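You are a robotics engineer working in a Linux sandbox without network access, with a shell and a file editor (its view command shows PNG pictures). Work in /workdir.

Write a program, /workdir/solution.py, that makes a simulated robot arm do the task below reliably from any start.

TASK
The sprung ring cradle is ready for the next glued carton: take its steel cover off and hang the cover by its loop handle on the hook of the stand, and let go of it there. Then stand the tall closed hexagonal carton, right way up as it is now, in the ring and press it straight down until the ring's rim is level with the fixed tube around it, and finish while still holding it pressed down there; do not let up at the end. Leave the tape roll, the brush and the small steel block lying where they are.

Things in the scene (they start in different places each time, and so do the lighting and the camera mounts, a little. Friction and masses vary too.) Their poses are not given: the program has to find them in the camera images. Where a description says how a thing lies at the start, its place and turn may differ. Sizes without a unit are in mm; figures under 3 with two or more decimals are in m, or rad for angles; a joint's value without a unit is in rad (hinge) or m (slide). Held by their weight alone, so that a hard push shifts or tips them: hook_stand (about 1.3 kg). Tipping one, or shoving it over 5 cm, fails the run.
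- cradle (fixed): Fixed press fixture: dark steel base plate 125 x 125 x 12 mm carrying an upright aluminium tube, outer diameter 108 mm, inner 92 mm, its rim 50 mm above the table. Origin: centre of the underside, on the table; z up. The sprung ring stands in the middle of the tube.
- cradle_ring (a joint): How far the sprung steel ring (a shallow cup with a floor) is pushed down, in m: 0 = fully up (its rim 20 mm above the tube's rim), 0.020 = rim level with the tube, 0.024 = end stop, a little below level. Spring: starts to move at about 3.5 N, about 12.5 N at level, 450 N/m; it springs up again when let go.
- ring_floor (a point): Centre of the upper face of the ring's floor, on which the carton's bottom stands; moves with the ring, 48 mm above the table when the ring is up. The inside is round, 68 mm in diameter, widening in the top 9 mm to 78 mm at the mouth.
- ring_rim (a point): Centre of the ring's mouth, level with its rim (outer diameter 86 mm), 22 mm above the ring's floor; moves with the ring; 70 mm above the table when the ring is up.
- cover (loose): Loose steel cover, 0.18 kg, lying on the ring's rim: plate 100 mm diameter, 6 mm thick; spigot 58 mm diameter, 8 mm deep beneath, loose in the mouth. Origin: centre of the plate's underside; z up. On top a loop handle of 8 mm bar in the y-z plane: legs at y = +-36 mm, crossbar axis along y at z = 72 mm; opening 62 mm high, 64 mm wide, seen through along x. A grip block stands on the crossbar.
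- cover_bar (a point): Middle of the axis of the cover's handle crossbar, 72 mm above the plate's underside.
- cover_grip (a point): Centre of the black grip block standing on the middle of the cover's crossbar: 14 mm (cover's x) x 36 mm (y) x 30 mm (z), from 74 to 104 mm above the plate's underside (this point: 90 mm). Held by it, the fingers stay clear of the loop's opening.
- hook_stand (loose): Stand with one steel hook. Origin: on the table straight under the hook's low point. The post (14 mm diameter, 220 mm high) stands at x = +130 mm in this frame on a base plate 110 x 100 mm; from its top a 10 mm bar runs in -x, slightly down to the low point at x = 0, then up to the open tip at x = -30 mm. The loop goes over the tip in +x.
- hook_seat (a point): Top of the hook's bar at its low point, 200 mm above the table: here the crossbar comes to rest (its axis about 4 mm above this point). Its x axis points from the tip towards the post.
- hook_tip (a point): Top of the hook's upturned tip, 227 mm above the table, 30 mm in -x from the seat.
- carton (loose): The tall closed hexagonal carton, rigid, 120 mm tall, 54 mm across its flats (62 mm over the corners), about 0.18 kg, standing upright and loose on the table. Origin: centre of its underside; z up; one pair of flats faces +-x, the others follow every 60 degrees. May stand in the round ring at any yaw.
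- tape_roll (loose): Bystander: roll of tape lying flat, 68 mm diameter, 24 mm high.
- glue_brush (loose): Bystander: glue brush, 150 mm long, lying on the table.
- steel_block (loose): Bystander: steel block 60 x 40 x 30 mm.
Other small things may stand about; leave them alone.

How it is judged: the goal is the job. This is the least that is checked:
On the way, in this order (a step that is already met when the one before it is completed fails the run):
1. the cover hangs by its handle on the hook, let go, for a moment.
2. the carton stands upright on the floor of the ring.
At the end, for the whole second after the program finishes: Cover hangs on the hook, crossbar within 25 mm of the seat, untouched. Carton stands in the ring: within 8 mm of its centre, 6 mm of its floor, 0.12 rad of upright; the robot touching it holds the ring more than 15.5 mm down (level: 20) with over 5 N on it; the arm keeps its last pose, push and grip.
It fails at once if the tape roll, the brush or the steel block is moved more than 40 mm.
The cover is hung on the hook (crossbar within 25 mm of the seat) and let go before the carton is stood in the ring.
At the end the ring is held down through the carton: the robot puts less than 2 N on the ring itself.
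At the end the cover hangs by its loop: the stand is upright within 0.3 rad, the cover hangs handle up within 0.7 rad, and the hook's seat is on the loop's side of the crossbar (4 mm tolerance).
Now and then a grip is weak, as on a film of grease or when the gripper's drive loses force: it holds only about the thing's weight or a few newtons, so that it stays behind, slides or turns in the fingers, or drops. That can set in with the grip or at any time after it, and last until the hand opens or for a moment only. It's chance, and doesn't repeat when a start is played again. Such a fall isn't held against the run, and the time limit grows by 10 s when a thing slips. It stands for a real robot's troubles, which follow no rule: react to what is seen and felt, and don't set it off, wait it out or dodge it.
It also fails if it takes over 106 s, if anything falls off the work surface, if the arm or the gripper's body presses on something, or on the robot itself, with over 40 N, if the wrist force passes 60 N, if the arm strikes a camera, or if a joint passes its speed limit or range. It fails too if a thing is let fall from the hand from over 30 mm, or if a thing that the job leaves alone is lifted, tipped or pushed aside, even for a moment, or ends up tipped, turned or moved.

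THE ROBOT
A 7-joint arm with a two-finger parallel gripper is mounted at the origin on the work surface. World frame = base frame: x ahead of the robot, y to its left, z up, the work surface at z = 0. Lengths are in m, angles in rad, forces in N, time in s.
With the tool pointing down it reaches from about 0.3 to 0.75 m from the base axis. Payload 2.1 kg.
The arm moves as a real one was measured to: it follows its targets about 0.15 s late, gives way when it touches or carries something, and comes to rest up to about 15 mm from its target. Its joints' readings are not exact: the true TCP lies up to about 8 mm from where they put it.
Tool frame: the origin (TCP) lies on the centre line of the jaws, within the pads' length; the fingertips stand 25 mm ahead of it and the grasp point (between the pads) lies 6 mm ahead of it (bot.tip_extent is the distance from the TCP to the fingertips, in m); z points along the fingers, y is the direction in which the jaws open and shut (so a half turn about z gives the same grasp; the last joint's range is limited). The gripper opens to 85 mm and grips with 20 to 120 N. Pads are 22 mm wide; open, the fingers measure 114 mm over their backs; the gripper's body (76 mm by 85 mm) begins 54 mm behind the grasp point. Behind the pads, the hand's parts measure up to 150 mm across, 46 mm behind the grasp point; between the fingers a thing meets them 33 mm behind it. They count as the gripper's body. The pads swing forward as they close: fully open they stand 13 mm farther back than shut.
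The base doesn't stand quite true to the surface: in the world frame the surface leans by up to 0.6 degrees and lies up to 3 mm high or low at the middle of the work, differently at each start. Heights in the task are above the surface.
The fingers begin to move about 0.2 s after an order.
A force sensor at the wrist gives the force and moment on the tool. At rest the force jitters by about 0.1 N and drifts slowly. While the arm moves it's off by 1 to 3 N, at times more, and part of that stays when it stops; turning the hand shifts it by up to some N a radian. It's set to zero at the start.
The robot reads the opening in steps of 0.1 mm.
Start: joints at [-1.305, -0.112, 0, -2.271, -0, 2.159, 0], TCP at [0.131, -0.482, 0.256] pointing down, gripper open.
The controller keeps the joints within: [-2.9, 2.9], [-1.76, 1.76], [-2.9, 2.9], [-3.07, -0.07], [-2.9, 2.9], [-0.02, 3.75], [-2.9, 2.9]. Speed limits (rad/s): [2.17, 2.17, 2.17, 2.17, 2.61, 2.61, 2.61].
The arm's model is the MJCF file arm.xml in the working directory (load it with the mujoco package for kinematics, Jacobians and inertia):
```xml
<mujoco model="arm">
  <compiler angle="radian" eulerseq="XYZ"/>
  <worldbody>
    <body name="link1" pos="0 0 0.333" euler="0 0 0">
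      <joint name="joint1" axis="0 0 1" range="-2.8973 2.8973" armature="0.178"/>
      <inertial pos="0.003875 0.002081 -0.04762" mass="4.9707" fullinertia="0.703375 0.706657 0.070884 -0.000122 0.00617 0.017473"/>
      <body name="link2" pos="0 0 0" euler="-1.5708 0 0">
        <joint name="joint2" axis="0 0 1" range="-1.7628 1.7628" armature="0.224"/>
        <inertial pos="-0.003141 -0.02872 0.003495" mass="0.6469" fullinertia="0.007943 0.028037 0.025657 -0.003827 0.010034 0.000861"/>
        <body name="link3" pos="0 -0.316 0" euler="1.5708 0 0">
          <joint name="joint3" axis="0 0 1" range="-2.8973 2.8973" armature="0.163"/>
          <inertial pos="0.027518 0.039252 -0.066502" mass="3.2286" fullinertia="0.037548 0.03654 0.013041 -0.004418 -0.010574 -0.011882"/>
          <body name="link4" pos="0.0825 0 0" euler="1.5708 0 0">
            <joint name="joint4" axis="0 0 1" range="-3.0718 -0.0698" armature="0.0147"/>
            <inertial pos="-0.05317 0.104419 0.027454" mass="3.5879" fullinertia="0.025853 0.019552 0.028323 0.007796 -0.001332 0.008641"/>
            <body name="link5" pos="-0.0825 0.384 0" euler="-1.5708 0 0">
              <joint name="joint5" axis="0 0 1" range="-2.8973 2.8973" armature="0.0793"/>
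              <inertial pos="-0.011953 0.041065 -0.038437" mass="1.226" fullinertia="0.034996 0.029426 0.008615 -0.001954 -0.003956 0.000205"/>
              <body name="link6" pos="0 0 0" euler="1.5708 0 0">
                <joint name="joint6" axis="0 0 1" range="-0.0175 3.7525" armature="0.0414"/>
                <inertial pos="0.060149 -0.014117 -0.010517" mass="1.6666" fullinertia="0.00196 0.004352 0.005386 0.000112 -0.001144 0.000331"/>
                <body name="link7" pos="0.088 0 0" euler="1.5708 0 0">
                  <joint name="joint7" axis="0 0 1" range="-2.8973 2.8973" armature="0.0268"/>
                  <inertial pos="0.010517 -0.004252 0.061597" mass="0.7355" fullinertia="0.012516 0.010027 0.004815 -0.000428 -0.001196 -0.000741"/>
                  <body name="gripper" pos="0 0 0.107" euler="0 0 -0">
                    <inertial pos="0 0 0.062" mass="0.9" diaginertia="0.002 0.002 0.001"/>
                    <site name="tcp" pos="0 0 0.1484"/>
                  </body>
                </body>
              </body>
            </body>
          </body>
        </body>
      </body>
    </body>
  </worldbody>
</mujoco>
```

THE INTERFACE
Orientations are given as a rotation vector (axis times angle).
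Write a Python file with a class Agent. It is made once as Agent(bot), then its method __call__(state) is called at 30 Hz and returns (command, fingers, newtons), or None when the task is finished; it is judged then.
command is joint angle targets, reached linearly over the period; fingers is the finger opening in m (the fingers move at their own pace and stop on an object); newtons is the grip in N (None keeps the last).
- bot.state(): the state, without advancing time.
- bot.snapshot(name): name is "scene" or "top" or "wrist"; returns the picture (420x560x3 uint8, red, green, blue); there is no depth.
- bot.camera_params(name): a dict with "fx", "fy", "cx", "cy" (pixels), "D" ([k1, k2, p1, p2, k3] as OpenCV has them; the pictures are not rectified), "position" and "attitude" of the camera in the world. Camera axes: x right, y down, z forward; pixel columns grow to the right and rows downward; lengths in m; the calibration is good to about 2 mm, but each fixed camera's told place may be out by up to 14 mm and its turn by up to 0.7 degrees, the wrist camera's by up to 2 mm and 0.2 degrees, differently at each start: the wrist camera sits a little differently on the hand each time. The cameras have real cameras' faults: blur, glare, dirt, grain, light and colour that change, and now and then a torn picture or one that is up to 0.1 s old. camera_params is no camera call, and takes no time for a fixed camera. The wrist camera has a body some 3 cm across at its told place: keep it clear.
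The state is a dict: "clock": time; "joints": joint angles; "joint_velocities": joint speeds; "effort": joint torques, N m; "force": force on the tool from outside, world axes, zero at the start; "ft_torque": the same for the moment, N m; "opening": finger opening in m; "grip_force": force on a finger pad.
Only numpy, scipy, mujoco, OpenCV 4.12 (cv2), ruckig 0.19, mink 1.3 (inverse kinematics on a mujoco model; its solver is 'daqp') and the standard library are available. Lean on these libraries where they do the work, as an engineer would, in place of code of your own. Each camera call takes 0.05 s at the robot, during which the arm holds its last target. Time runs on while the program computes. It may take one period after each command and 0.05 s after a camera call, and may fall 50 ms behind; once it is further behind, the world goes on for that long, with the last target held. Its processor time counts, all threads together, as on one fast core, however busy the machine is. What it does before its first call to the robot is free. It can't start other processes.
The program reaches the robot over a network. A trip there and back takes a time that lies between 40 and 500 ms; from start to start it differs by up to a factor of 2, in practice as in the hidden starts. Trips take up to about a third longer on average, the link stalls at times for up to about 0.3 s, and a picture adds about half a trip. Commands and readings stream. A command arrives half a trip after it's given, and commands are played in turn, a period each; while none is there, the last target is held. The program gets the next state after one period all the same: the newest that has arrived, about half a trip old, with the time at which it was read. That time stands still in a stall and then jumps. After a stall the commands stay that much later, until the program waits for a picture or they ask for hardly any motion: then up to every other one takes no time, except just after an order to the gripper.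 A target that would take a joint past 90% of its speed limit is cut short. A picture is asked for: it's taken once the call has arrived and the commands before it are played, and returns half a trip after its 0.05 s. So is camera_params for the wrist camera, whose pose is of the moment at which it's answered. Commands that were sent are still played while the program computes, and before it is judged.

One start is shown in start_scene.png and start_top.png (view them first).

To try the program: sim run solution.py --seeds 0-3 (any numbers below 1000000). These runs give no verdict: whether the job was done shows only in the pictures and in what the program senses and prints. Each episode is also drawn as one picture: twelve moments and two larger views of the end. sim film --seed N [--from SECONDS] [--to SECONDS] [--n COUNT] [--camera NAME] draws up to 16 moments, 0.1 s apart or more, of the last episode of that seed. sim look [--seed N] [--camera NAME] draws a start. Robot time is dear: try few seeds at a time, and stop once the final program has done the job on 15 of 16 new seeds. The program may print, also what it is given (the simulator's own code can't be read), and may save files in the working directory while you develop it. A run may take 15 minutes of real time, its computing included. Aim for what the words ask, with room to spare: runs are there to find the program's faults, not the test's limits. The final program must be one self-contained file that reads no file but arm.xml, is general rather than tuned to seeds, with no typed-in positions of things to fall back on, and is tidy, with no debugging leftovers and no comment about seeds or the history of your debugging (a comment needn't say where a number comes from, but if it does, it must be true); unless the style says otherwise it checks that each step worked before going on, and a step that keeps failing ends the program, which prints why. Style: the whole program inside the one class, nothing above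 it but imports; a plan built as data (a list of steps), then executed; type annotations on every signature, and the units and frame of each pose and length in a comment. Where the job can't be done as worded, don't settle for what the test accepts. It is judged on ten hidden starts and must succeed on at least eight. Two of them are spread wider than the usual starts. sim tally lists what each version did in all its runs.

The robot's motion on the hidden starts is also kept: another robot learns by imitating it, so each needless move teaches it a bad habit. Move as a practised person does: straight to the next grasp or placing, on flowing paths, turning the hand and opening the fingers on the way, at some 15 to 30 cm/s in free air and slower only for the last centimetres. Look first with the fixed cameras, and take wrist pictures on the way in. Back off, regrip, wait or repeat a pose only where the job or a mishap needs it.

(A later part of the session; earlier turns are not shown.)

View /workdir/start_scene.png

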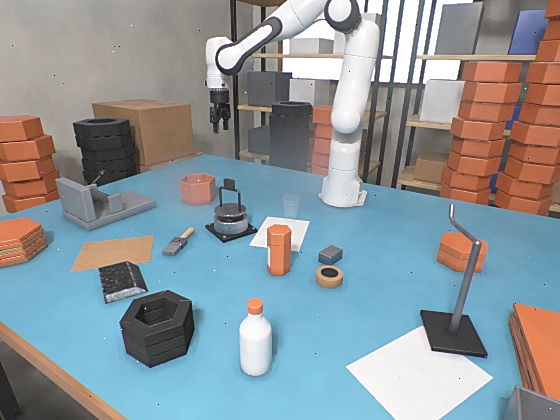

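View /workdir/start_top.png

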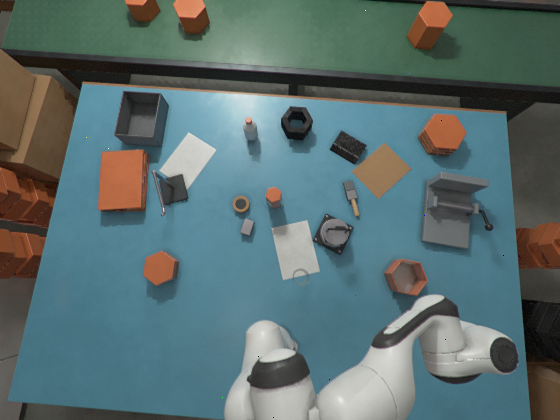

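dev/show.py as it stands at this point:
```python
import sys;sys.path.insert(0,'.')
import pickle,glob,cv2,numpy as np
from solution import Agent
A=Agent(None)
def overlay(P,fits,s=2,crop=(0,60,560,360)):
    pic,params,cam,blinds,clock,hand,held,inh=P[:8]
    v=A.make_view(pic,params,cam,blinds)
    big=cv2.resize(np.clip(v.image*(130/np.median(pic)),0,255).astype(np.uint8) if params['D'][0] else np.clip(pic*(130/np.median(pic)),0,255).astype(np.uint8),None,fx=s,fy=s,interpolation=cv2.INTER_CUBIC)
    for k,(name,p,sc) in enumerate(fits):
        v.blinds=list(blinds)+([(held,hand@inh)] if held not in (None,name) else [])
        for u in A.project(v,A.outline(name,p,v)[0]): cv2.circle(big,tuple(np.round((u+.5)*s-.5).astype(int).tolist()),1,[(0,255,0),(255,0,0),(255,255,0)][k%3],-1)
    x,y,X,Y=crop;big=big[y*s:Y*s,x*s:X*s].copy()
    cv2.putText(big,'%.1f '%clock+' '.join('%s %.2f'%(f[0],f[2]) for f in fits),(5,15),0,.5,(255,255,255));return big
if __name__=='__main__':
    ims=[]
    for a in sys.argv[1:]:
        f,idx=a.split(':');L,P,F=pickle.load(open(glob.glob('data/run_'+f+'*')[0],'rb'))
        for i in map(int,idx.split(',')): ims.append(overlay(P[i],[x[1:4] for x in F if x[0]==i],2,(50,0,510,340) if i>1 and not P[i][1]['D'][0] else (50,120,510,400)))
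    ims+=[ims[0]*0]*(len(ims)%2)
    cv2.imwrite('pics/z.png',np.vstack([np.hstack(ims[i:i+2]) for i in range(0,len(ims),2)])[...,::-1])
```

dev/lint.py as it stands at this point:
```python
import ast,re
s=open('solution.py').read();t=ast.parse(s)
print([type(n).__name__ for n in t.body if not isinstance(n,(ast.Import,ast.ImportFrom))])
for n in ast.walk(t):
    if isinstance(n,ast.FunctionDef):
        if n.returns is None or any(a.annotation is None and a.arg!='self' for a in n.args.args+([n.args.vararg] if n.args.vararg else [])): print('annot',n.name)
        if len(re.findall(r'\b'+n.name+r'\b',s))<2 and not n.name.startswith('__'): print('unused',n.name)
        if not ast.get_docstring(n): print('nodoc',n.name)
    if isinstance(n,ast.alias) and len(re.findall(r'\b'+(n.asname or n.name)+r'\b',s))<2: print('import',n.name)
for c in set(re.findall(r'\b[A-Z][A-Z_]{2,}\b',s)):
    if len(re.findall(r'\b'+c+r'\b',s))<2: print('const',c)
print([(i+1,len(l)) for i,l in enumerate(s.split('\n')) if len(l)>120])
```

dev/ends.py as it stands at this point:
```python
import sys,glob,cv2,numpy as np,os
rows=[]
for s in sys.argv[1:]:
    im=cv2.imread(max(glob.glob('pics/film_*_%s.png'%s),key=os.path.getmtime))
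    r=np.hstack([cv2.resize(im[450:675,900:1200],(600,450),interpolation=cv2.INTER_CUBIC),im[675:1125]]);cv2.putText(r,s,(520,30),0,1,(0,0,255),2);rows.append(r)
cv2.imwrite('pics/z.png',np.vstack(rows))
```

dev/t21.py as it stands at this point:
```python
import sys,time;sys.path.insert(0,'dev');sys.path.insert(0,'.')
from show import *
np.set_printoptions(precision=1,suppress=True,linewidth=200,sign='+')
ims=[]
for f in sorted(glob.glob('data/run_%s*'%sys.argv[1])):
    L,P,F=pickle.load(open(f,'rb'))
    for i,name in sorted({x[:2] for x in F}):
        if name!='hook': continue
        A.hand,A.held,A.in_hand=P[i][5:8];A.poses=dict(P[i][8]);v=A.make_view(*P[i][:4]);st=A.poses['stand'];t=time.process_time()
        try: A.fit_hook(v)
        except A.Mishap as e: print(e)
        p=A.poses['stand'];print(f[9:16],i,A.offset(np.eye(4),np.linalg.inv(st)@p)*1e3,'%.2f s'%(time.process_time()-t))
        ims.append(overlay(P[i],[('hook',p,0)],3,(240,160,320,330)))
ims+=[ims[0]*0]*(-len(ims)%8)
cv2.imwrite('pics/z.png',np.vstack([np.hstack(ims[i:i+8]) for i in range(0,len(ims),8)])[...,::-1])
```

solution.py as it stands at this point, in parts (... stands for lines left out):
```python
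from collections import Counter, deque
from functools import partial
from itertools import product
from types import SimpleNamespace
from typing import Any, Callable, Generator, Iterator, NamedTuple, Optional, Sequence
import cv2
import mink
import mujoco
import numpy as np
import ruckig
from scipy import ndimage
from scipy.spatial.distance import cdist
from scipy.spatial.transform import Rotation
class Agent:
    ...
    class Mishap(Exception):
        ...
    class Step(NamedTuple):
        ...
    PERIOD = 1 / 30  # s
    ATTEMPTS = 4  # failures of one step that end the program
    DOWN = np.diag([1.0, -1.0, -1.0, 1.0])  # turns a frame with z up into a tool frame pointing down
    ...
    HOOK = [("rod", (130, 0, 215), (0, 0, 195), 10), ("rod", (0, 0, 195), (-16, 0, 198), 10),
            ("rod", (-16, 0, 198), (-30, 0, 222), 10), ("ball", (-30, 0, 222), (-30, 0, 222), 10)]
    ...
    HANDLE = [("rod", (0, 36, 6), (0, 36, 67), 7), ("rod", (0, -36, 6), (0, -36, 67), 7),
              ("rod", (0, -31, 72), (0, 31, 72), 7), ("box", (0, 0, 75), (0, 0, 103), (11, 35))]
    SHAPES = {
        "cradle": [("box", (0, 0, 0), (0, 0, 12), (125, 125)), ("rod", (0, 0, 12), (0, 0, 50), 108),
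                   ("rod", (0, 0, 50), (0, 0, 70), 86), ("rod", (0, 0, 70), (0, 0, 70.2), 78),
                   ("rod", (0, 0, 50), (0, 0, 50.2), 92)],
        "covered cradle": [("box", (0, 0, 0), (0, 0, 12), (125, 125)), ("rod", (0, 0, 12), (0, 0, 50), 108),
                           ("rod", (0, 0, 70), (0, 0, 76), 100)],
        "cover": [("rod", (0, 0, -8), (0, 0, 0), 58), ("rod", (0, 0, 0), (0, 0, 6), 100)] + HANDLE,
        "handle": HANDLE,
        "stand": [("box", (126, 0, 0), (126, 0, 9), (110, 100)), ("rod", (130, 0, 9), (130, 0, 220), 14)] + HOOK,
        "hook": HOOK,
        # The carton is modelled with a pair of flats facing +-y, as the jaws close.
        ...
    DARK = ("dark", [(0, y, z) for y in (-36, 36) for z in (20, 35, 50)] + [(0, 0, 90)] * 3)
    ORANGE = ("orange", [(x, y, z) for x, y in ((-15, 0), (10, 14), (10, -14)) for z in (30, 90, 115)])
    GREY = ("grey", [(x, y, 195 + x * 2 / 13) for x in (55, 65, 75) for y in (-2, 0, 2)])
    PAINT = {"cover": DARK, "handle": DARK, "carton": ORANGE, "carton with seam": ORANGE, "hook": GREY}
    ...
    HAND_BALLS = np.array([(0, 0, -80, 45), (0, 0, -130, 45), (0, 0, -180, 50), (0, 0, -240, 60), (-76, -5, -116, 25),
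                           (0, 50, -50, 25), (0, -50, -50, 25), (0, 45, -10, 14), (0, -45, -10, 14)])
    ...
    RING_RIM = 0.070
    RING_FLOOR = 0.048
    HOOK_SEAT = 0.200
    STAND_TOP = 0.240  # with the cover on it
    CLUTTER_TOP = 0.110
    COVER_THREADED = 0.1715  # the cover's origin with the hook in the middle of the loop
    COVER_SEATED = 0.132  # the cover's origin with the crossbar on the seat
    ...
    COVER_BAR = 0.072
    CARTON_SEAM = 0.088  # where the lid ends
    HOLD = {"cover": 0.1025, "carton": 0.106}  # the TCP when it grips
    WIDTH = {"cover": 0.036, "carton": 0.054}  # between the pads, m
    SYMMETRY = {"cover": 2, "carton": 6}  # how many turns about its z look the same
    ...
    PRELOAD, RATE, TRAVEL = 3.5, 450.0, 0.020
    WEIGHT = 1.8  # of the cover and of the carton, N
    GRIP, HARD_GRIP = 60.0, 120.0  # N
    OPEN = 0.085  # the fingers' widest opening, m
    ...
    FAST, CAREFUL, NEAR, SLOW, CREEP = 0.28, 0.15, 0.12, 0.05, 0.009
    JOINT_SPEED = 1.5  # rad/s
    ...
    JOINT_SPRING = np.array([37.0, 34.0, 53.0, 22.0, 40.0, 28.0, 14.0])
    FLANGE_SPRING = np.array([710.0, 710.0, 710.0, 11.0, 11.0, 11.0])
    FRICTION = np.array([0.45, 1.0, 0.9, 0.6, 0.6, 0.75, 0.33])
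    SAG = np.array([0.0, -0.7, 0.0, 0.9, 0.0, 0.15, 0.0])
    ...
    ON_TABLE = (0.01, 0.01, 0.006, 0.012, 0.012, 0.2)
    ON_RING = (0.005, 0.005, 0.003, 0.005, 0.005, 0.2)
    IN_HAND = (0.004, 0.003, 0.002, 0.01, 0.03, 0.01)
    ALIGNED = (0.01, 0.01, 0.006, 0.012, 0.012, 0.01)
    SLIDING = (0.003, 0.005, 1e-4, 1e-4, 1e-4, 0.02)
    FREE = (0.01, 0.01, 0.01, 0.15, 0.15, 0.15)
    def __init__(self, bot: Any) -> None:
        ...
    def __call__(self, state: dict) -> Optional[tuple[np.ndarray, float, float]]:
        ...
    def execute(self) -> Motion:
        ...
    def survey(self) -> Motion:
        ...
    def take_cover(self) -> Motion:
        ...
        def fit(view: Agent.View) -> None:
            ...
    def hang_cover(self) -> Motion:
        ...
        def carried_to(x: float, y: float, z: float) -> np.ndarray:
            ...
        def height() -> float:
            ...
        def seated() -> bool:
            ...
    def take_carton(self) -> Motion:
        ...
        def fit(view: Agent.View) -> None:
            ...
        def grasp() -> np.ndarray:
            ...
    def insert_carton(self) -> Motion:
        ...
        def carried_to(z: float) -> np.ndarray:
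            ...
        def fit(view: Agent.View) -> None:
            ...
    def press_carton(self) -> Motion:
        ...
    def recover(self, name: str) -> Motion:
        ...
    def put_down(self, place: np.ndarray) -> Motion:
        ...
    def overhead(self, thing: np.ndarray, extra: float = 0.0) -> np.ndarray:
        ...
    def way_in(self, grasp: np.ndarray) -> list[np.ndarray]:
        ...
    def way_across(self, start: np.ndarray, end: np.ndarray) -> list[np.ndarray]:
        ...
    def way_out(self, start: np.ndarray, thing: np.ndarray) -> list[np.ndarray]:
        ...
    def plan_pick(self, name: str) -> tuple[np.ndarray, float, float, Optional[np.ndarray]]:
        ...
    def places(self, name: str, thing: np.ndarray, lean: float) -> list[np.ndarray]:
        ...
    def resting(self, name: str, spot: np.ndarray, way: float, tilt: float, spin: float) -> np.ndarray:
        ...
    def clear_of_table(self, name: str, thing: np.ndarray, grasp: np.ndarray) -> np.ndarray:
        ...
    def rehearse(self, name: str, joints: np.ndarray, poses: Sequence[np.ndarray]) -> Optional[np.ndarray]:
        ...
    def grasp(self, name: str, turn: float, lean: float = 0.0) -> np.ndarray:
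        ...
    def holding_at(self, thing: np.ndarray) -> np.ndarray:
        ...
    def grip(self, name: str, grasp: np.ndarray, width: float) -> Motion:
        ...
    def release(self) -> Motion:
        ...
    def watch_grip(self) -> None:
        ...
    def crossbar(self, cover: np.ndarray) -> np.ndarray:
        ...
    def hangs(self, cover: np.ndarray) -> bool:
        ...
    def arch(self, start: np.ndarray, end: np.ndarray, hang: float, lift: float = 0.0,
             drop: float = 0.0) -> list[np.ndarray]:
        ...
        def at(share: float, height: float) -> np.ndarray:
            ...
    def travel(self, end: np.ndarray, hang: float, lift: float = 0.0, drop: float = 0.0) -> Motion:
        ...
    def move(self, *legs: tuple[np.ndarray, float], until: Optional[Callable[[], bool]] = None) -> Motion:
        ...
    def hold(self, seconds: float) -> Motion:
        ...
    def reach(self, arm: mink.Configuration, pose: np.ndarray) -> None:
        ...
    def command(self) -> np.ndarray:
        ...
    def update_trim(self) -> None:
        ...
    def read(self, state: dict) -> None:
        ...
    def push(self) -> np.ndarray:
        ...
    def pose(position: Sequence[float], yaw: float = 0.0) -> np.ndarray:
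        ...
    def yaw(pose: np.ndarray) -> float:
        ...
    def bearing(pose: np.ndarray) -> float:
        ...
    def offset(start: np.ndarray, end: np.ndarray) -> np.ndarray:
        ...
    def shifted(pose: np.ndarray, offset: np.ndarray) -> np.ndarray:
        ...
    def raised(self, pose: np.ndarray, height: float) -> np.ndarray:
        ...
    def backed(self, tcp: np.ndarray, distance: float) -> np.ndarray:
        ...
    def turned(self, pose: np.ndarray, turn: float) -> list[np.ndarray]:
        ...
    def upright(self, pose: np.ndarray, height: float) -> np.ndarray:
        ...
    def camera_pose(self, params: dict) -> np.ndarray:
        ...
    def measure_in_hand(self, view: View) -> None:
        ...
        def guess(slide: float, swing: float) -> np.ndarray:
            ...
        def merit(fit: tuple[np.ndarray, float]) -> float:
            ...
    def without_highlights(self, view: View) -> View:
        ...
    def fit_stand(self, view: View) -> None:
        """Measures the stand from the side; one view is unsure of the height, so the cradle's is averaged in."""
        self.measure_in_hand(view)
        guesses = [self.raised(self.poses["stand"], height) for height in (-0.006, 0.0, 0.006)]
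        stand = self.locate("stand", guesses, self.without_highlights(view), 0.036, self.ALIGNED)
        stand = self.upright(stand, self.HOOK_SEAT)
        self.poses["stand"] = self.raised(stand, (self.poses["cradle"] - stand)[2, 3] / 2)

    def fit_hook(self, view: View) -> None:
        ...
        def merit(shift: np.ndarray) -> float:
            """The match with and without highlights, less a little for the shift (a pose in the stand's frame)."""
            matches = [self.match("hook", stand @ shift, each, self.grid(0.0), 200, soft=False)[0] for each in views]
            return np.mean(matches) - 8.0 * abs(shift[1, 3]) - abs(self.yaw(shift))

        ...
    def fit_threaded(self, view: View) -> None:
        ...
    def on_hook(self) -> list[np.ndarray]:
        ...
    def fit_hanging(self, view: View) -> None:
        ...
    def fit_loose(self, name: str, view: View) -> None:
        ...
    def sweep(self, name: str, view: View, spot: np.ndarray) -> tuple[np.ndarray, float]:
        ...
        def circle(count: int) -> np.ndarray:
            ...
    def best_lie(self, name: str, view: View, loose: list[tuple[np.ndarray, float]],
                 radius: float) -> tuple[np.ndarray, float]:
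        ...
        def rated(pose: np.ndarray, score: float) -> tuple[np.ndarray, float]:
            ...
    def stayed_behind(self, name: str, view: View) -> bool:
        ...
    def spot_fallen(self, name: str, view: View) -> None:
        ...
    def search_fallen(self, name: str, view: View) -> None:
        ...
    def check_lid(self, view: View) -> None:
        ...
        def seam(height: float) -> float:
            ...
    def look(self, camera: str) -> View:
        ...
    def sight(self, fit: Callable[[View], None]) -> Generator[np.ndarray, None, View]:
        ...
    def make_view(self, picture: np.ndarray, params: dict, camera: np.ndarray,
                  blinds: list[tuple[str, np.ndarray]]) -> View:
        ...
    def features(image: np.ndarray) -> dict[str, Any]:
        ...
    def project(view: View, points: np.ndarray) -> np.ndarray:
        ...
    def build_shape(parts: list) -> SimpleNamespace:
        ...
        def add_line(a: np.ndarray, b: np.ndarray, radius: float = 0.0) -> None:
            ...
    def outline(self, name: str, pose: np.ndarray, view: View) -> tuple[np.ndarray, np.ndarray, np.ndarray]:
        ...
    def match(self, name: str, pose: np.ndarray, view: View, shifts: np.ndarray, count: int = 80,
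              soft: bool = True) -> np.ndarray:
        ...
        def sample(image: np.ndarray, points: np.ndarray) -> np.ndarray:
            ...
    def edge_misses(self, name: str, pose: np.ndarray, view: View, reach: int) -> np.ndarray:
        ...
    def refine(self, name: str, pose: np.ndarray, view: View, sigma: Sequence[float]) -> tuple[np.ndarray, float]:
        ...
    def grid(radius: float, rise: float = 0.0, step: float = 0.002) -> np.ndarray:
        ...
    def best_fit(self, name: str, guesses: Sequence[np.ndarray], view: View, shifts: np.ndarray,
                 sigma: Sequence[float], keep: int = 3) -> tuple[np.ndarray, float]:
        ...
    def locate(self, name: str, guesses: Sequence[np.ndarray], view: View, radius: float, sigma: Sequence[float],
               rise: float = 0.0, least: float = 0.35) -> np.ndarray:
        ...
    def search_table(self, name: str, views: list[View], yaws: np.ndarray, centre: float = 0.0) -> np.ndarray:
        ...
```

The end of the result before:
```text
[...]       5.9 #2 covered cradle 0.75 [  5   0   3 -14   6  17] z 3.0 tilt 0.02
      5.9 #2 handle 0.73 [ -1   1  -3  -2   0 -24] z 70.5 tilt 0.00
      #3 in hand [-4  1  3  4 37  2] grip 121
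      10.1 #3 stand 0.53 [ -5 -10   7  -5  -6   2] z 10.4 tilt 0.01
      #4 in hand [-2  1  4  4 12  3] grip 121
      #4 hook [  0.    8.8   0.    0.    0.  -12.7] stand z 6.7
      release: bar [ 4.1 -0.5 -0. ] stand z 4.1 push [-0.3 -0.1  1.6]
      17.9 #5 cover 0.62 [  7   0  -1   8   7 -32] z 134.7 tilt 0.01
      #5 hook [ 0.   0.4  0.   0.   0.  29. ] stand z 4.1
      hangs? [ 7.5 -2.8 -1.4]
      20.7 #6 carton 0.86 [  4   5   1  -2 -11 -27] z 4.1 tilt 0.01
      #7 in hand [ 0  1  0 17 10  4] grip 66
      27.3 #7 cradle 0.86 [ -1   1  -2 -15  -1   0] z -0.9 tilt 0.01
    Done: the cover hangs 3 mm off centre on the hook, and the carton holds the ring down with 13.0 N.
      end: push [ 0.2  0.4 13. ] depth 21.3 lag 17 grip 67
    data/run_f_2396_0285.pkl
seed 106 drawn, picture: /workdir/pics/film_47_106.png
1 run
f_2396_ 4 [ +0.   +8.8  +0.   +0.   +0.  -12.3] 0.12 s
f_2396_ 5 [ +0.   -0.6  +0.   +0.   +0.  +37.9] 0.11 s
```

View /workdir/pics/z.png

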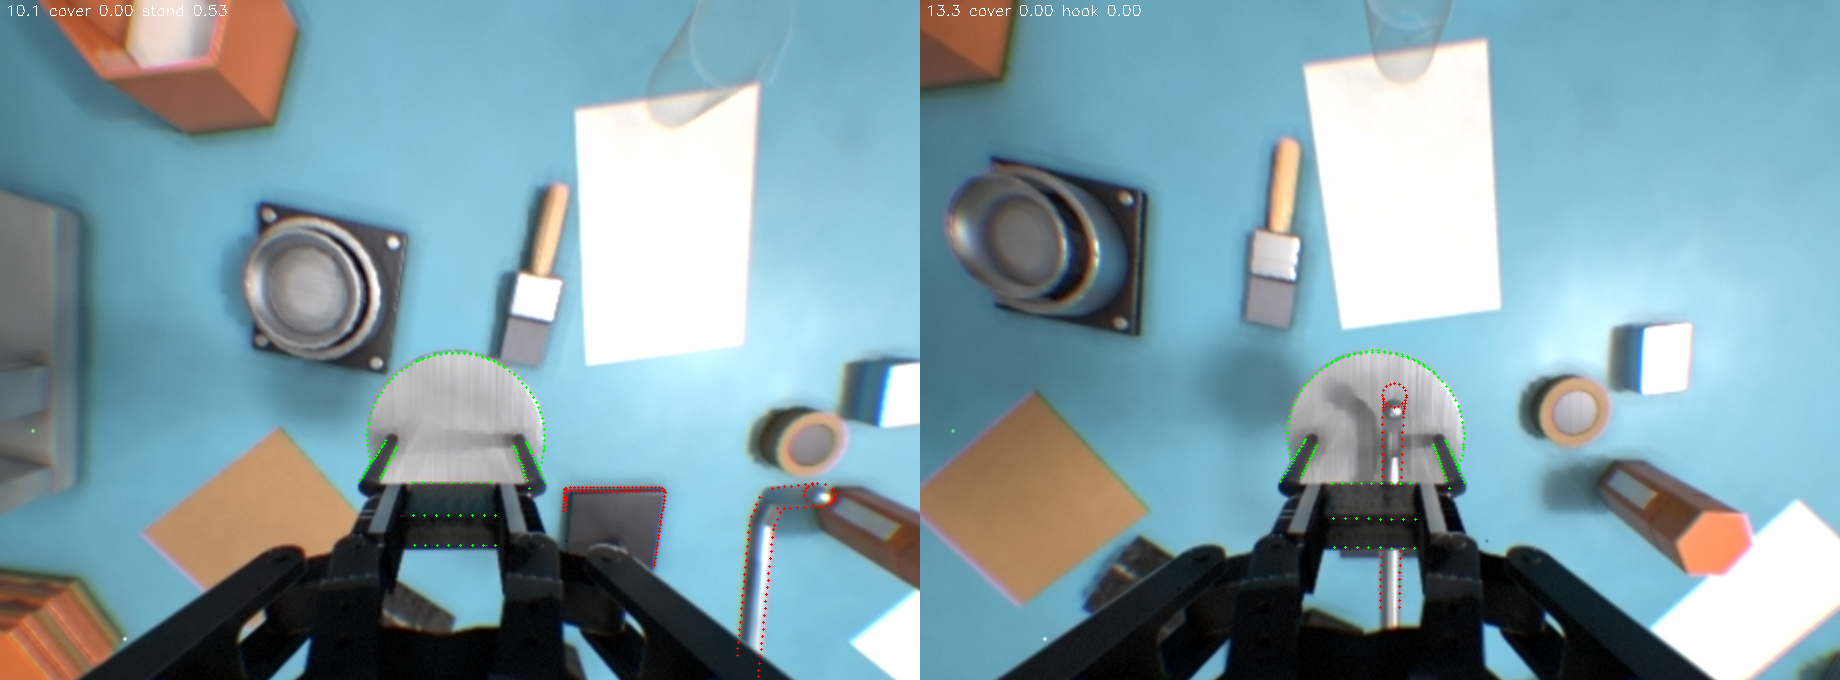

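```bash
cd /workdir && cat > dev/t25.py <<'E'
import sys;sys.path.insert(0,'dev');sys.path.insert(0,'.')
from show import *
from itertools import product
np.set_printoptions(precision=1,suppress=True,linewidth=220,sign='+')
E1=[];E2=[]
def cands(v,st):
    vs=(v,A.without_highlights(v));r=[]
    for e,y in product(vs,np.arange(-3,4)*.006):
        h,_=A.best_fit('hook',[st@A.pose([0,y,0],t) for t in (-.03,0,.03)],e,A.grid(.004),A.SLIDING,keep=1)
        r.append((np.mean([A.match('hook',h,u,A.grid(0.),200,False)[0] for u in vs]),np.linalg.inv(st)@h,h))
    return r
for f in sorted(glob.glob('data/run_[d-z]*')):
    if 'iD' in f: continue
    L,P,F=pickle.load(open(f,'rb'))
    for i in sorted({x[0] for x in F if x[1]=='stand'}):
        if i+1>=len(P) or P[i+1][6]!='cover': continue
        p=P[i+1];A.hand,A.held,A.as_gripped=p[5:8];A.poses=dict(p[8]);v2=A.make_view(*p[:4]);A.fit_threaded(v2);truth=A.poses['stand']
        row=[]
        for dy in (-.012,-.008,-.004,.004,.008,.012):
            r=cands(v2,truth@A.pose([0,dy,0]))
            row.append([(np.linalg.inv(truth)@max(r,key=lambda c:c[0]-k*abs(c[1][1,3])-abs(A.yaw(c[1])))[2])[1,3]*1e3 for k in (8,4,0)])
        E2.append(row)
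        p=P[i];A.hand,A.held,A.as_gripped=p[5:8];A.poses=dict(p[8]);v=A.make_view(*p[:4]);A.measure_in_hand(v)
        g=[A.raised(A.poses['stand'],h) for h in (-.006,0,.006)]
        st=A.upright(A.locate('stand',g,A.without_highlights(v),.036,A.ALIGNED),.2);dz=(A.poses['cradle']-st)[2,3]
        ray=st[:3,3]+[0,0,.2]-v.eye
        e=[(np.linalg.inv(truth)@A.pose(w*dz*ray/ray[2])@st)[1,3]*1e3 for w in (0,.5,1)];E1.append(e)
        print(f[9:16],i,'dz %+.1f'%(dz*1e3),np.array(e),'|',*np.array(row).T)
print(np.sqrt(np.mean(np.square(E1),0)),(np.abs(E2)>2.5).sum((0,1)),len(E2)*6)
E
python dev/t25.py
```

```text
d_2485_ 3 dz -1.8 [-1.3 -2.2 -3.1] | [-0.  -0.1 +0.  -0.1 +0.  +0.1] [-0.  -0.1 +0.  -0.1 +0.  +0.1] [+0.1 -0.1 +0.  -0.1 +0.  +0.1]
d_2522_ 3 dz -2.2 [-3.7 -2.8 -1.8] | [+0. +0. +0. +0. +0. +0.] [+0. +0. +0. +0. +0. +0.] [+0. +0. +0. +0. +0. +0.]
d_2556_ 3 dz +7.4 [-9.1 -5.6 -2.2] | [-0.1 -0.1 -0.1 -0.1 -0.1 -0.1] [-0.1 -0.1 -0.1 -0.1 -0.1 -0.1] [-0.1 -0.1 -0.1 -0.1 -0.1 -0.1]
d_2847_ 3 dz -2.4 [-5. -4. -3.] | [+0.1 +0.  +0.  +0.  +0.  +0.1] [+0.1 +0.  +0.  +0.  +0.  +0.1] [+0.1 +0.  +0.  +0.  +0.  +0.1]
e_2396_ 3 dz -3.1 [+0.2 -1.3 -2.7] | [-0. +0. +0. +0. +0. -0.] [-0. +0. +0. +0. +0. -0.] [-0. +0. +0. +0. +0. -0.]
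e_2490_ 3 dz +3.2 [-0.9 -2.3 -3.7] | [-0. -0. -0. -0. -0. -0.] [-0. -0. -0. -0. -0. -0.] [-0. -0. -0. -0. -0. -0.]
e_2837_ 6 dz -8.4 [-1.4 +2.5 +6.4] | [-0.  -0.1 -0.  -0.1 -0.  -0. ] [-0.  -0.1 -0.  -0.1 -0.  -0. ] [-0.  -0.1 -0.  -0.1 -0.  -0. ]
e_2882_ 3 dz +1.1 [+5.1 +4.6 +4.1] | [-0.1 -0.  -0.  -0.  -0.  -0.1] [-0.1 -0.  -0.  -0.  -0.  -0.1] [-0.1 -0.  -0.  -0.  -0.  -0.1]
f_2396_ 3 dz -7.4 [-8.8 -5.6 -2.4] | [+0.1 +0.2 +0.2 +0.2 +0.2 +0.1] [+0.1 +0.2 +0.2 +0.2 +0.2 +0.1] [+0.1 +0.2 +0.2 +0.2 +0.2 +0.1]
iA_2655 8 dz -4.4 [+0.6 +2.5 +4.5] | [-0.4 -0.7 -0.7 -0.7 -0.7 -0.4] [-0.4 -0.7 -0.7 -0.7 -0.7 -0.4] [-0.4 -0.7 -0.7 -0.7 -0.7 -0.4]
iA_2783 9 dz +1.3 [-0.1 +0.5 +1.1] | [-0. -0. +0. -0. +0. -0.] [-0. -0. +0. -0. +0. -0.] [-0. -0. +0. -0. +0. -0.]
iB_2541 10 dz -3.3 [-1.  -2.6 -4.1] | [+0.  +0.1 -0.4 +3.7 +2.4 +0. ] [+0.  +0.1 -0.4 +0.1 +2.4 +0. ] [+0.  +0.1 +2.4 +0.1 +2.4 +0. ]
iC_2485 3 dz +0.0 [-3.4 -3.4 -3.4] | [-0.1 -0.1 -0.1 -0.1 -0.1 -0.1] [-0.1 -0.1 -0.1 -0.1 -0.1 -0.1] [-0.1 -0.1 -0.1 -0.1 -0.1 -0.1]
iE_2267 3 dz -6.1 [-3.8 -1.2 +1.5] | [-0. -0. -0. -0. -0. -0.] [-0. -0. -0. -0. -0. -0.] [-0. -0. -0. -0. -0. -0.]
iF_2267 3 dz -5.8 [-4.7 -2.1 +0.4] | [-0. -0. -0. -0. -0. -0.] [-0. -0. -0. -0. -0. -0.] [-0. -0. -0. -0. -0. -0.]
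[+4.3 +3.2 +3.3] [+1 +0 +0] 90
```

```bash
cd /workdir && cat > dev/t26.py <<'E'
import sys;sys.path.insert(0,'dev');sys.path.insert(0,'.')
from show import *
from itertools import product
np.set_printoptions(precision=2,suppress=True,linewidth=220,sign='+')
A.shapes['shank']=A.build_shape([("rod",(130,0,215),(39,0,201),10)]);A.PAINT['shank']=A.GREY
for f in sorted(glob.glob('data/run_[d-z]*')):
    if 'iD' in f: continue
    L,P,F=pickle.load(open(f,'rb'))
    for i in sorted({x[0] for x in F if x[1]=='hook'}):
        p=P[i]
        if p[6]!='cover': continue
        A.hand,A.held,A.as_gripped=p[5:8];A.poses=dict(p[8]);v=A.make_view(*p[:4]);A.fit_threaded(v);t=A.poses['stand'];vs=(v,A.without_highlights(v))
        C=[]
        for y,yaw,x in product(np.arange(-.012,.0121,.001),(-.04,-.02,0,.02,.04),(-.004,0,.004)):
            h=t@A.pose([x,y,0],yaw);C.append((y*1e3,yaw,*[np.mean([A.match(n,h,u,A.grid(0.),200,False)[0] for u in vs]) for n in ('hook','shank')]))
        C=np.array(C);out=f[9:16]+' #%2d n=%d'%(i,len(A.outline('shank',t,v)[0]))
        for w,k in ((0,1),(.33,1),(.5,1),(.5,2.5)):
            m=(1-w)*C[:,2]+w*C[:,3]-k*abs(C[:,1]);b=m.argmax();out+=' | y%+.0f %.2f margin %.2f'%(C[b,0],m[b],m[b]-m[abs(C[:,0]-C[b,0])>3.5].max())
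        print(out)
E
python dev/t26.py
```

```text
d_2485_ # 4 n=18 | y+0 0.43 margin 0.26 | y+0 0.48 margin 0.23 | y+0 0.51 margin 0.20 | y+0 0.51 margin 0.26
d_2522_ # 4 n=16 | y+0 0.66 margin 0.52 | y+0 0.70 margin 0.38 | y+0 0.72 margin 0.30 | y+0 0.72 margin 0.36
d_2556_ # 4 n=17 | y-1 0.43 margin 0.16 | y-1 0.51 margin 0.11 | y-1 0.56 margin 0.08 | y+2 0.54 margin 0.02
d_2847_ # 4 n=16 | y+0 0.18 margin 0.14 | y+0 0.32 margin 0.15 | y+0 0.39 margin 0.15 | y+0 0.39 margin 0.21
e_2396_ # 4 n=18 | y+0 0.61 margin 0.27 | y+0 0.68 margin 0.27 | y+0 0.71 margin 0.23 | y+0 0.71 margin 0.27
e_2490_ # 4 n=16 | y+0 0.40 margin 0.27 | y+0 0.42 margin 0.24 | y+0 0.44 margin 0.21 | y+0 0.44 margin 0.27
e_2837_ # 7 n=18 | y+0 0.45 margin 0.32 | y+0 0.46 margin 0.24 | y+0 0.48 margin 0.19 | y+0 0.48 margin 0.25
e_2882_ # 4 n=18 | y+0 0.71 margin 0.44 | y+0 0.78 margin 0.35 | y+0 0.81 margin 0.27 | y+0 0.81 margin 0.33
f_2396_ # 4 n=18 | y+0 0.32 margin 0.19 | y+0 0.34 margin 0.12 | y+0 0.38 margin 0.10 | y+0 0.38 margin 0.16
iA_2655 # 9 n=14 | y-1 0.51 margin 0.28 | y-1 0.62 margin 0.21 | y+0 0.68 margin 0.22 | y+0 0.68 margin 0.28
iA_2783 #10 n=20 | y+0 0.39 margin 0.27 | y+0 0.45 margin 0.20 | y+0 0.48 margin 0.14 | y+0 0.47 margin 0.19
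iB_2541 #11 n=18 | y+1 0.39 margin 0.11 | y+0 0.47 margin 0.07 | y+0 0.52 margin 0.04 | y+0 0.51 margin 0.09
iB_2541 #25 n=18 | y+0 0.40 margin 0.05 | y+0 0.55 margin 0.06 | y+0 0.62 margin 0.06 | y+0 0.62 margin 0.12
iC_2485 # 4 n=18 | y+0 0.45 margin 0.29 | y+0 0.51 margin 0.24 | y+0 0.54 margin 0.22 | y+0 0.54 margin 0.28
iC_2485 # 8 n=19 | y+0 0.41 margin 0.26 | y+0 0.47 margin 0.21 | y+0 0.50 margin 0.17 | y+0 0.50 margin 0.20
iE_2267 # 4 n=17 | y+0 0.43 margin 0.26 | y+0 0.49 margin 0.21 | y+0 0.52 margin 0.17 | y+0 0.52 margin 0.23
iF_2267 # 4 n=16 | y+0 0.46 margin 0.22 | y+0 0.54 margin 0.22 | y+0 0.58 margin 0.19 | y+0 0.58 margin 0.24
iF_2267 # 9 n=18 | y+0 0.52 margin 0.32 | y+0 0.58 margin 0.25 | y+0 0.60 margin 0.22 | y+0 0.60 margin 0.28
```

```bash
cd /workdir && python - <<'E'
import sys;sys.path.insert(0,'dev')
from show import *
seen=set()
for f in sorted(glob.glob('data/run_[c-z]*'))[::-1]:
    if f[-13:] in seen or 'iD' in f: continue
    seen.add(f[-13:]);L,P,F=pickle.load(open(f,'rb'));ps=P[3][8];st=ps['stand'];post=(st@[.13,0,0,1])[:2]
    d=lambda a,b:np.linalg.norm(a[:2]-b[:2])*1e3
    print(f[9:16],'stand',st[:2,3].round(2),'yaw %+.2f'%A.yaw(st),*['| %s %s seat %3.0f post %3.0f'%(n,ps[n][:2,3].round(2),d(ps[n][:3,3],st[:3,3]),d(ps[n][:3,3],post)) for n in ('carton','cradle')],'c-c %.0f'%d(ps['carton'][:3,3],ps['cradle'][:3,3]))
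E
for s in $(seq 200 223); do sim look --seed $s --camera top; done | tail -2; ls pics | grep -i look | tail -3
```

```text
iF_2267 stand [0.51 0.37] yaw +0.38 | carton [ 0.46 -0.  ] seat 375 post 455 | cradle [ 0.49 -0.42] seat 786 post 846 c-c 416
iC_2485 stand [ 0.61 -0.31] yaw +0.41 | carton [ 0.54 -0.03] seat 292 post 296 | cradle [0.57 0.23] seat 548 post 519 c-c 263
iB_2541 stand [0.51 0.28] yaw -0.66 | carton [ 0.43 -0.28] seat 566 post 515 | cradle [0.64 0.  ] seat 308 post 202 c-c 351
iA_2783 stand [ 0.4  -0.35] yaw -0.61 | carton [0.45 0.33] seat 685 post 759 | cradle [ 0.58 -0.04] seat 361 post 395 c-c 390
iA_2655 stand [0.51 0.32] yaw -0.26 | carton [ 0.62 -0.09] seat 417 post 371 | cradle [ 0.47 -0.37] seat 687 post 674 c-c 319
f_2396_ stand [ 0.54 -0.06] yaw +0.18 | carton [0.59 0.21] seat 271 post 254 | cradle [ 0.46 -0.36] seat 310 post 383 c-c 581
e_2882_ stand [0.57 0.3 ] yaw +0.18 | carton [0.52 0.06] seat 241 post 314 | cradle [ 0.58 -0.21] seat 509 post 544 c-c 281
e_2837_ stand [0.46 0.48] yaw -0.55 | carton [0.67 0.11] seat 429 post 322 | cradle [ 0.53 -0.4 ] seat 887 post 817 c-c 530
e_2490_ stand [0.55 0.32] yaw -0.31 | carton [0.62 0.02] seat 305 post 261 | cradle [ 0.6  -0.18] seat 503 post 465 c-c 205
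e_2396_ stand [ 0.54 -0.41] yaw -0.18 | carton [0.4  0.24] seat 663 post 723 | cradle [ 0.47 -0.05] seat 364 post 430 c-c 299
d_2847_ stand [ 0.49 -0.02] yaw -0.21 | carton [0.56 0.42] seat 444 post 468 | cradle [ 0.46 -0.28] seat 264 post 279 c-c 708
d_2556_ stand [ 0.59 -0.31] yaw -0.09 | carton [ 0.62 -0.09] seat 227 post 258 | cradle [0.5  0.24] seat 557 post 602 c-c 344
d_2522_ stand [0.49 0.05] yaw -0.08 | carton [0.51 0.29] seat 243 post 274 | cradle [ 0.44 -0.17] seat 229 post 277 c-c 471
c_2481_ stand [0.5  0.27] yaw +0.14 | carton [ 0.51 -0.36] seat 636 post 665 | cradle [0.58 0.07] seat 218 post 224 c-c 440
picture: /workdir/pics/look_24.png
picture: /workdir/pics/look_25.png
look_7.png
look_8.png
look_9.png
```

```bash
cd /workdir && rm -f pics/look_*.png && python - <<'E'
exec(open('dev/ed.py').read())
rep('''        """Measures the stand from the side; one view is unsure of the height, so the cradle's is averaged in."""''',
'''        """Measures the stand from the side; one view is unsure of the range, so the cradle's height is averaged in."""''')
rep('''        self.poses["stand"] = self.raised(stand, (self.poses["cradle"] - stand)[2, 3] / 2)''',
'''        ray = self.raised(stand, self.HOOK_SEAT)[:3, 3] - view.eye  # to the seat, world frame
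        self.poses["stand"] = self.pose(0.7 * (self.poses["cradle"] - stand)[2, 3] * ray / ray[2]) @ stand''')
rep("np.mean(matches) - 8.0 * abs(shift[1, 3]) - abs(self.yaw(shift))","np.mean(matches) - 4.0 * abs(shift[1, 3]) - 2.0 * abs(self.yaw(shift))")
save()
E
python dev/lint.py | tail -1; python dev/t21.py '[d-z]' | grep -v iD | awk '{printf "%s #%s y=%s; ",$1,$2,$5} END{print ""}'; python dev/t21.py '[d-z]' | grep -c "not seen"; cp solution.py dev/v3.py; sim run solution.py --seeds 300-303 && python dev/ends.py 300 301 302 303
```

View /workdir/pics/z.png

```text
[]
d_2485_ #4 y=+0.; d_2522_ #4 y=+0.; d_2556_ #4 y=+1.3; the #hook y=seen; d_2847_ #4 y=+0.; e_2396_ #4 y=-0.2; e_2490_ #4 y=+0.; e_2837_ #7 y=+0.; e_2882_ #4 y=+0.; f_2396_ #4 y=+8.8; f_2396_ #5 y=-0.2; iA_2655 #9 y=+0.; iA_2783 #10 y=+0.; iB_2541 #11 y=+0.; iB_2541 #25 y=+10.4; iC_2485 #4 y=+0.; the #hook y=seen; iC_2485 #8 y=-0.; iE_2267 #4 y=+0.; iF_2267 #4 y=+0.; iF_2267 #5 y=-10.2; iF_2267 #9 y=-0.5; iF_2267 #10 y=+0.; 
2
seed 300: ran (32.08 s, 2.71 s of it while the program computed)
  peaks (forces smoothed over 0.04 s; joint_speed as a share of its limit): {'wrist_N': 11.53, 'joint_speed': 0.31}
  printed:
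    Done: the cover hangs 1 mm off centre on the hook, and the carton holds the ring down with 12.7 N.
seed 301: ran (32.06 s, 2.61 s of it while the program computed)
  peaks (forces smoothed over 0.04 s; joint_speed as a share of its limit): {'wrist_N': 11.49, 'joint_speed': 0.56}
  printed:
    Done: the cover hangs 1 mm off centre on the hook, and the carton holds the ring down with 13.0 N.
seed 302: ran (34.43 s, 2.56 s of it while the program computed)
  peaks (forces smoothed over 0.04 s; joint_speed as a share of its limit): {'wrist_N': 12.32, 'joint_speed': 0.39}
  printed:
    Done: the cover hangs 1 mm off centre on the hook, and the carton holds the ring down with 13.6 N.
seed 303: ran (31.52 s, 2.58 s of it while the program computed)
  peaks (forces smoothed over 0.04 s; joint_speed as a share of its limit): {'wrist_N': 11.23, 'joint_speed': 0.3}
  printed:
    Done: the cover hangs 1 mm off centre on the hook, and the carton holds the ring down with 12.9 N.
seed 300 drawn, picture: /workdir/pics/film_51_300.png
seed 301 drawn, picture: /workdir/pics/film_51_301.png
seed 302 drawn, picture: /workdir/pics/film_51_302.png
seed 303 drawn, picture: /workdir/pics/film_51_303.png
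4 run
```

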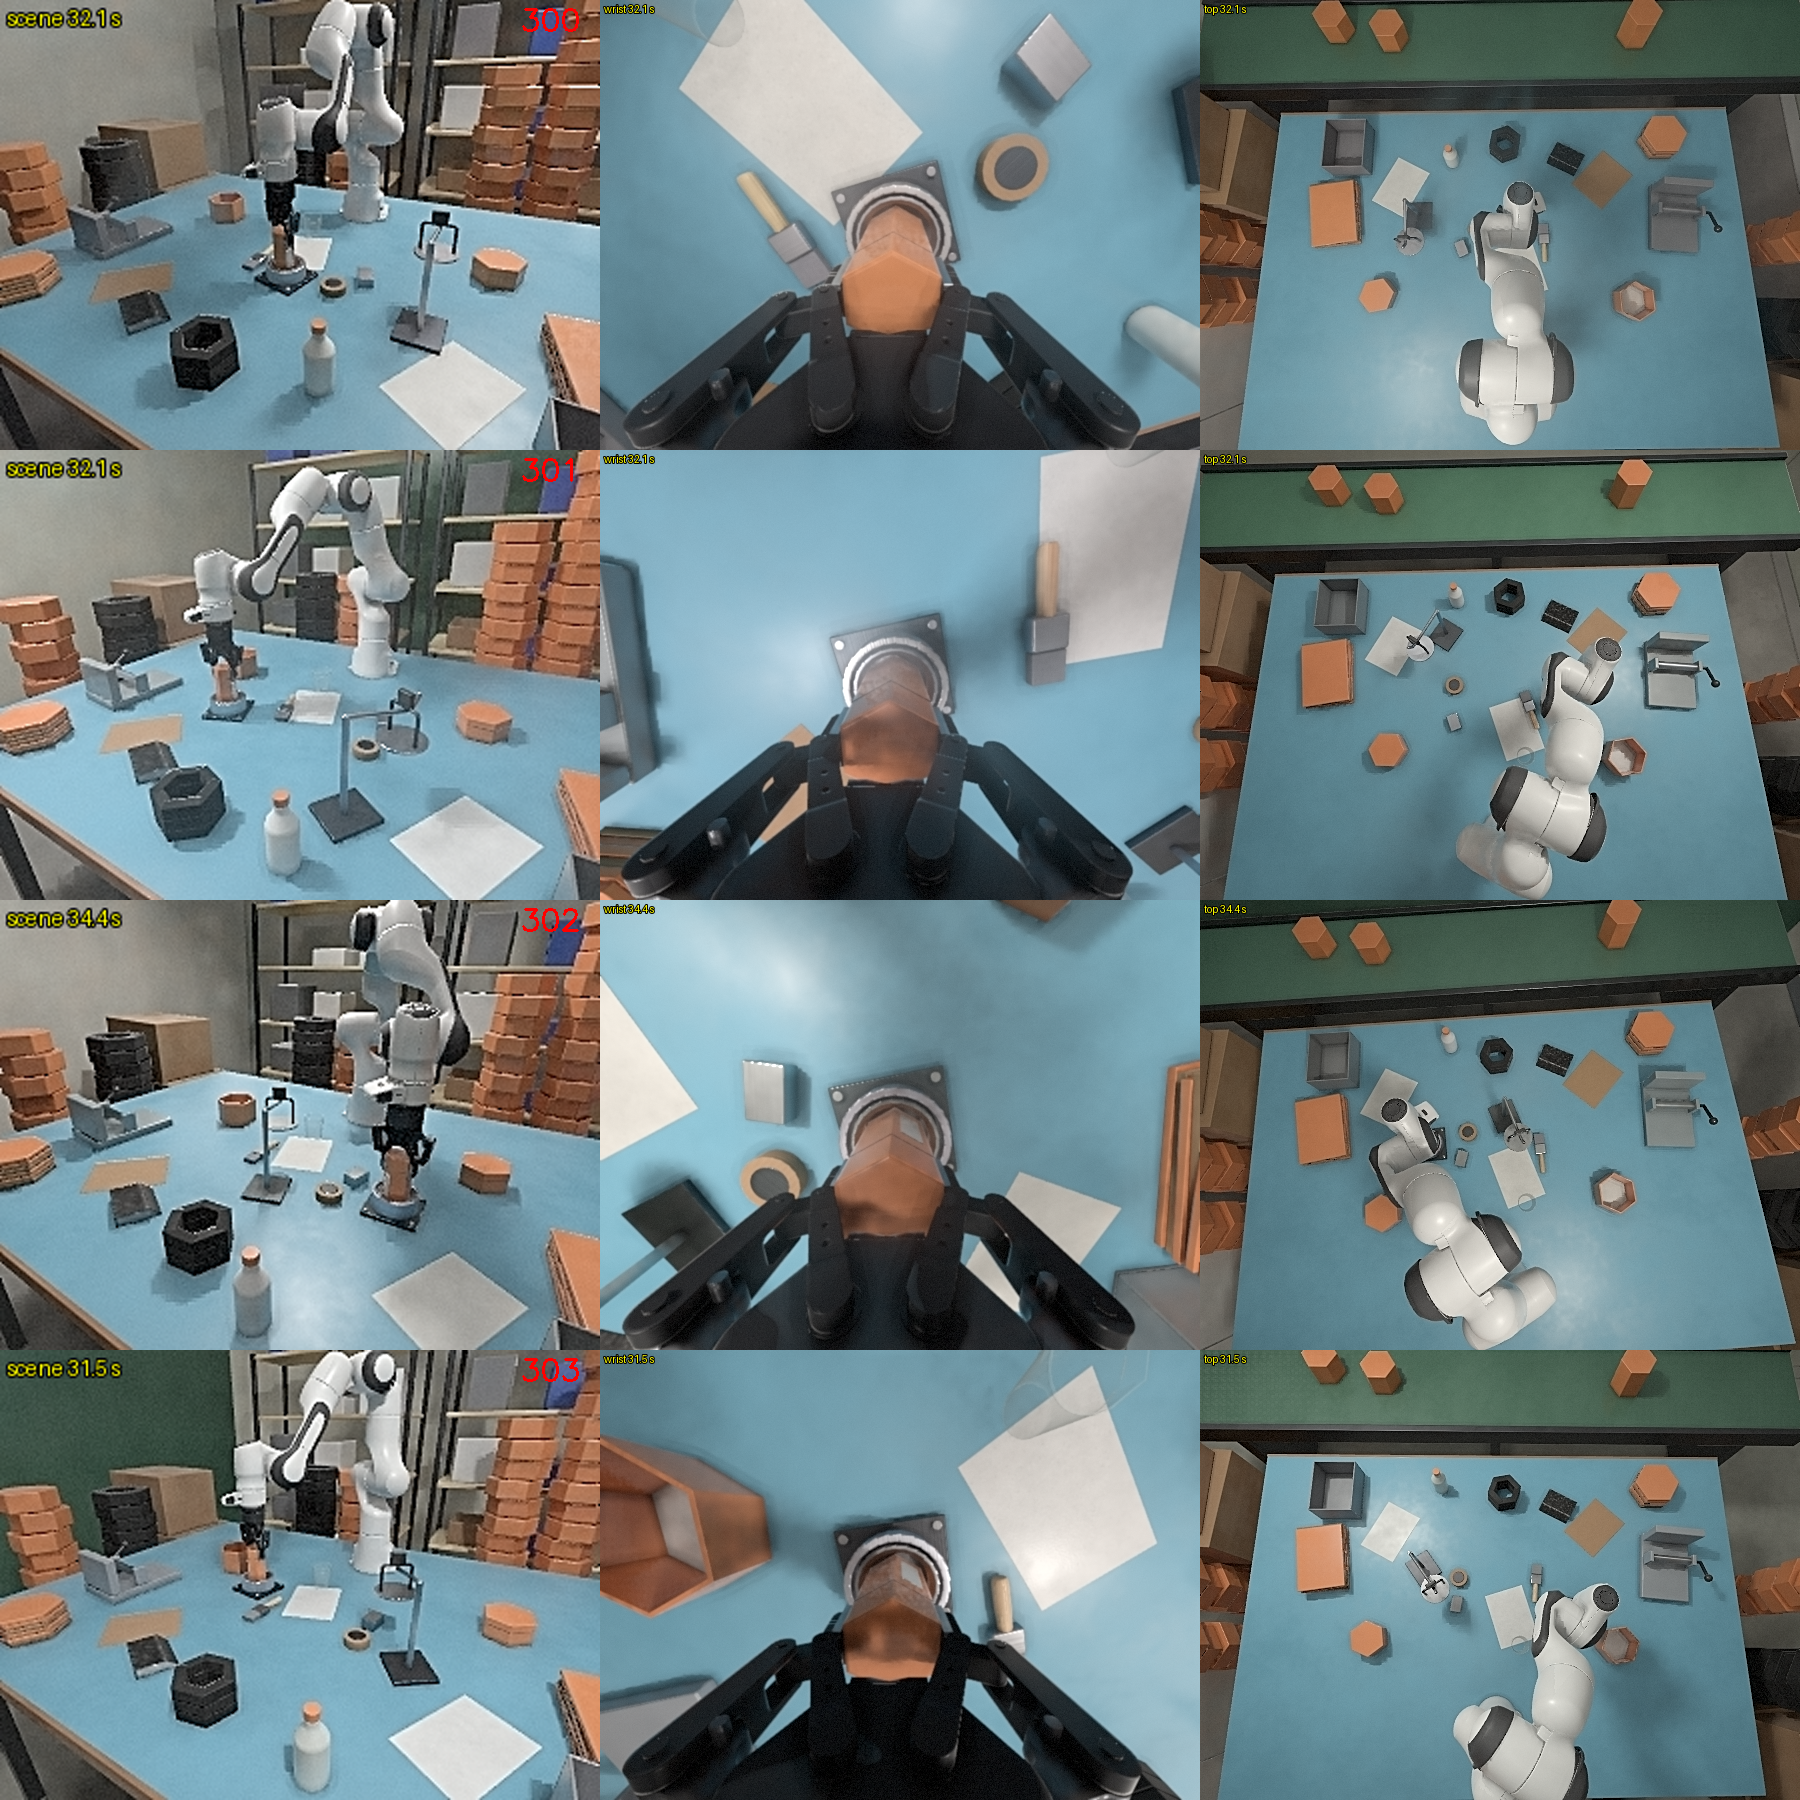

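```bash
cd /workdir && sed -i "s/A.hand,A.held,A.in_hand=P\[i\]\[5:8\]/A.hand,A.held,A.as_gripped=P[i][5:8]/; s/try: A.fit_hook(v)/try: (A.fit_threaded if A.held else A.fit_hanging)(v)/" dev/t21.py && python dev/t21.py '[d-z]'; sim film --seed 302 --from 28.5 --to 34.4 --n 12 --camera wrist
```

```text
d_2485_ 4 [ +0.   +4.   +0.   +0.   +0.  -10.1] 0.43 s
d_2522_ 4 [+0.  +2.8 +0.  +0.  +0.  -3.4] 0.42 s
d_2556_ 4 [ +0.   +1.3  +0.   +0.   +0.  +40.6] 0.41 s
d_2847_ 4 [+0. +2. +0. +0. +0. -1.] 0.36 s
e_2396_ 4 [ -0.   -0.2  +0.   +0.   +0.  +10.2] 0.29 s
e_2490_ 4 [-0.  +0.9 +0.  +0.  +0.  +4.4] 0.25 s
e_2837_ 7 [+0.  +1.4 +0.  +0.  +0.  +7.5] 0.44 s
e_2882_ 4 [+0.  -5.1 +0.  +0.  +0.  +9.4] 0.48 s
f_2396_ 4 [ +0.   +8.8  +0.   +0.   +0.  -12.8] 0.48 s
f_2396_ 5 [ +0.   +0.5  +0.   +0.   +0.  +25.3] 0.31 s
iA_2655 9 [+0.  -0.6 +0.  +0.  +0.  +5.8] 0.41 s
iA_2783 10 [-0.  +0.1 +0.  +0.  +0.  -2.3] 0.42 s
iB_2541 11 [+0.  +3.3 +0.  +0.  +0.  -4.4] 0.44 s
iB_2541 25 [ +0.   +8.6  +0.   +0.   +0.  +20.4] 0.45 s
iC_2485 4 [+0.  +3.2 +0.  +0.  +0.  -6.6] 0.39 s
iC_2485 8 [ +0.  -14.3  +0.   +0.   -0.  +32.7] 0.47 s
iE_2267 4 [-0.  +3.8 +0.  +0.  +0.  +3.2] 0.39 s
iF_2267 4 [-0.  +4.7 +0.  +0.  +0.  +5.3] 0.39 s
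iF_2267 5 [ +0.  -10.2  +0.   +0.   +0.   -3.1] 0.27 s
iF_2267 9 [ +0.   -0.5  +0.   +0.   +0.  +10.2] 0.42 s
iF_2267 10 [+0.  -0.5 +0.  +0.  +0.  +2.5] 0.27 s
picture: /workdir/pics/part_7_302.png
```

View /workdir/pics/part_7_302.png

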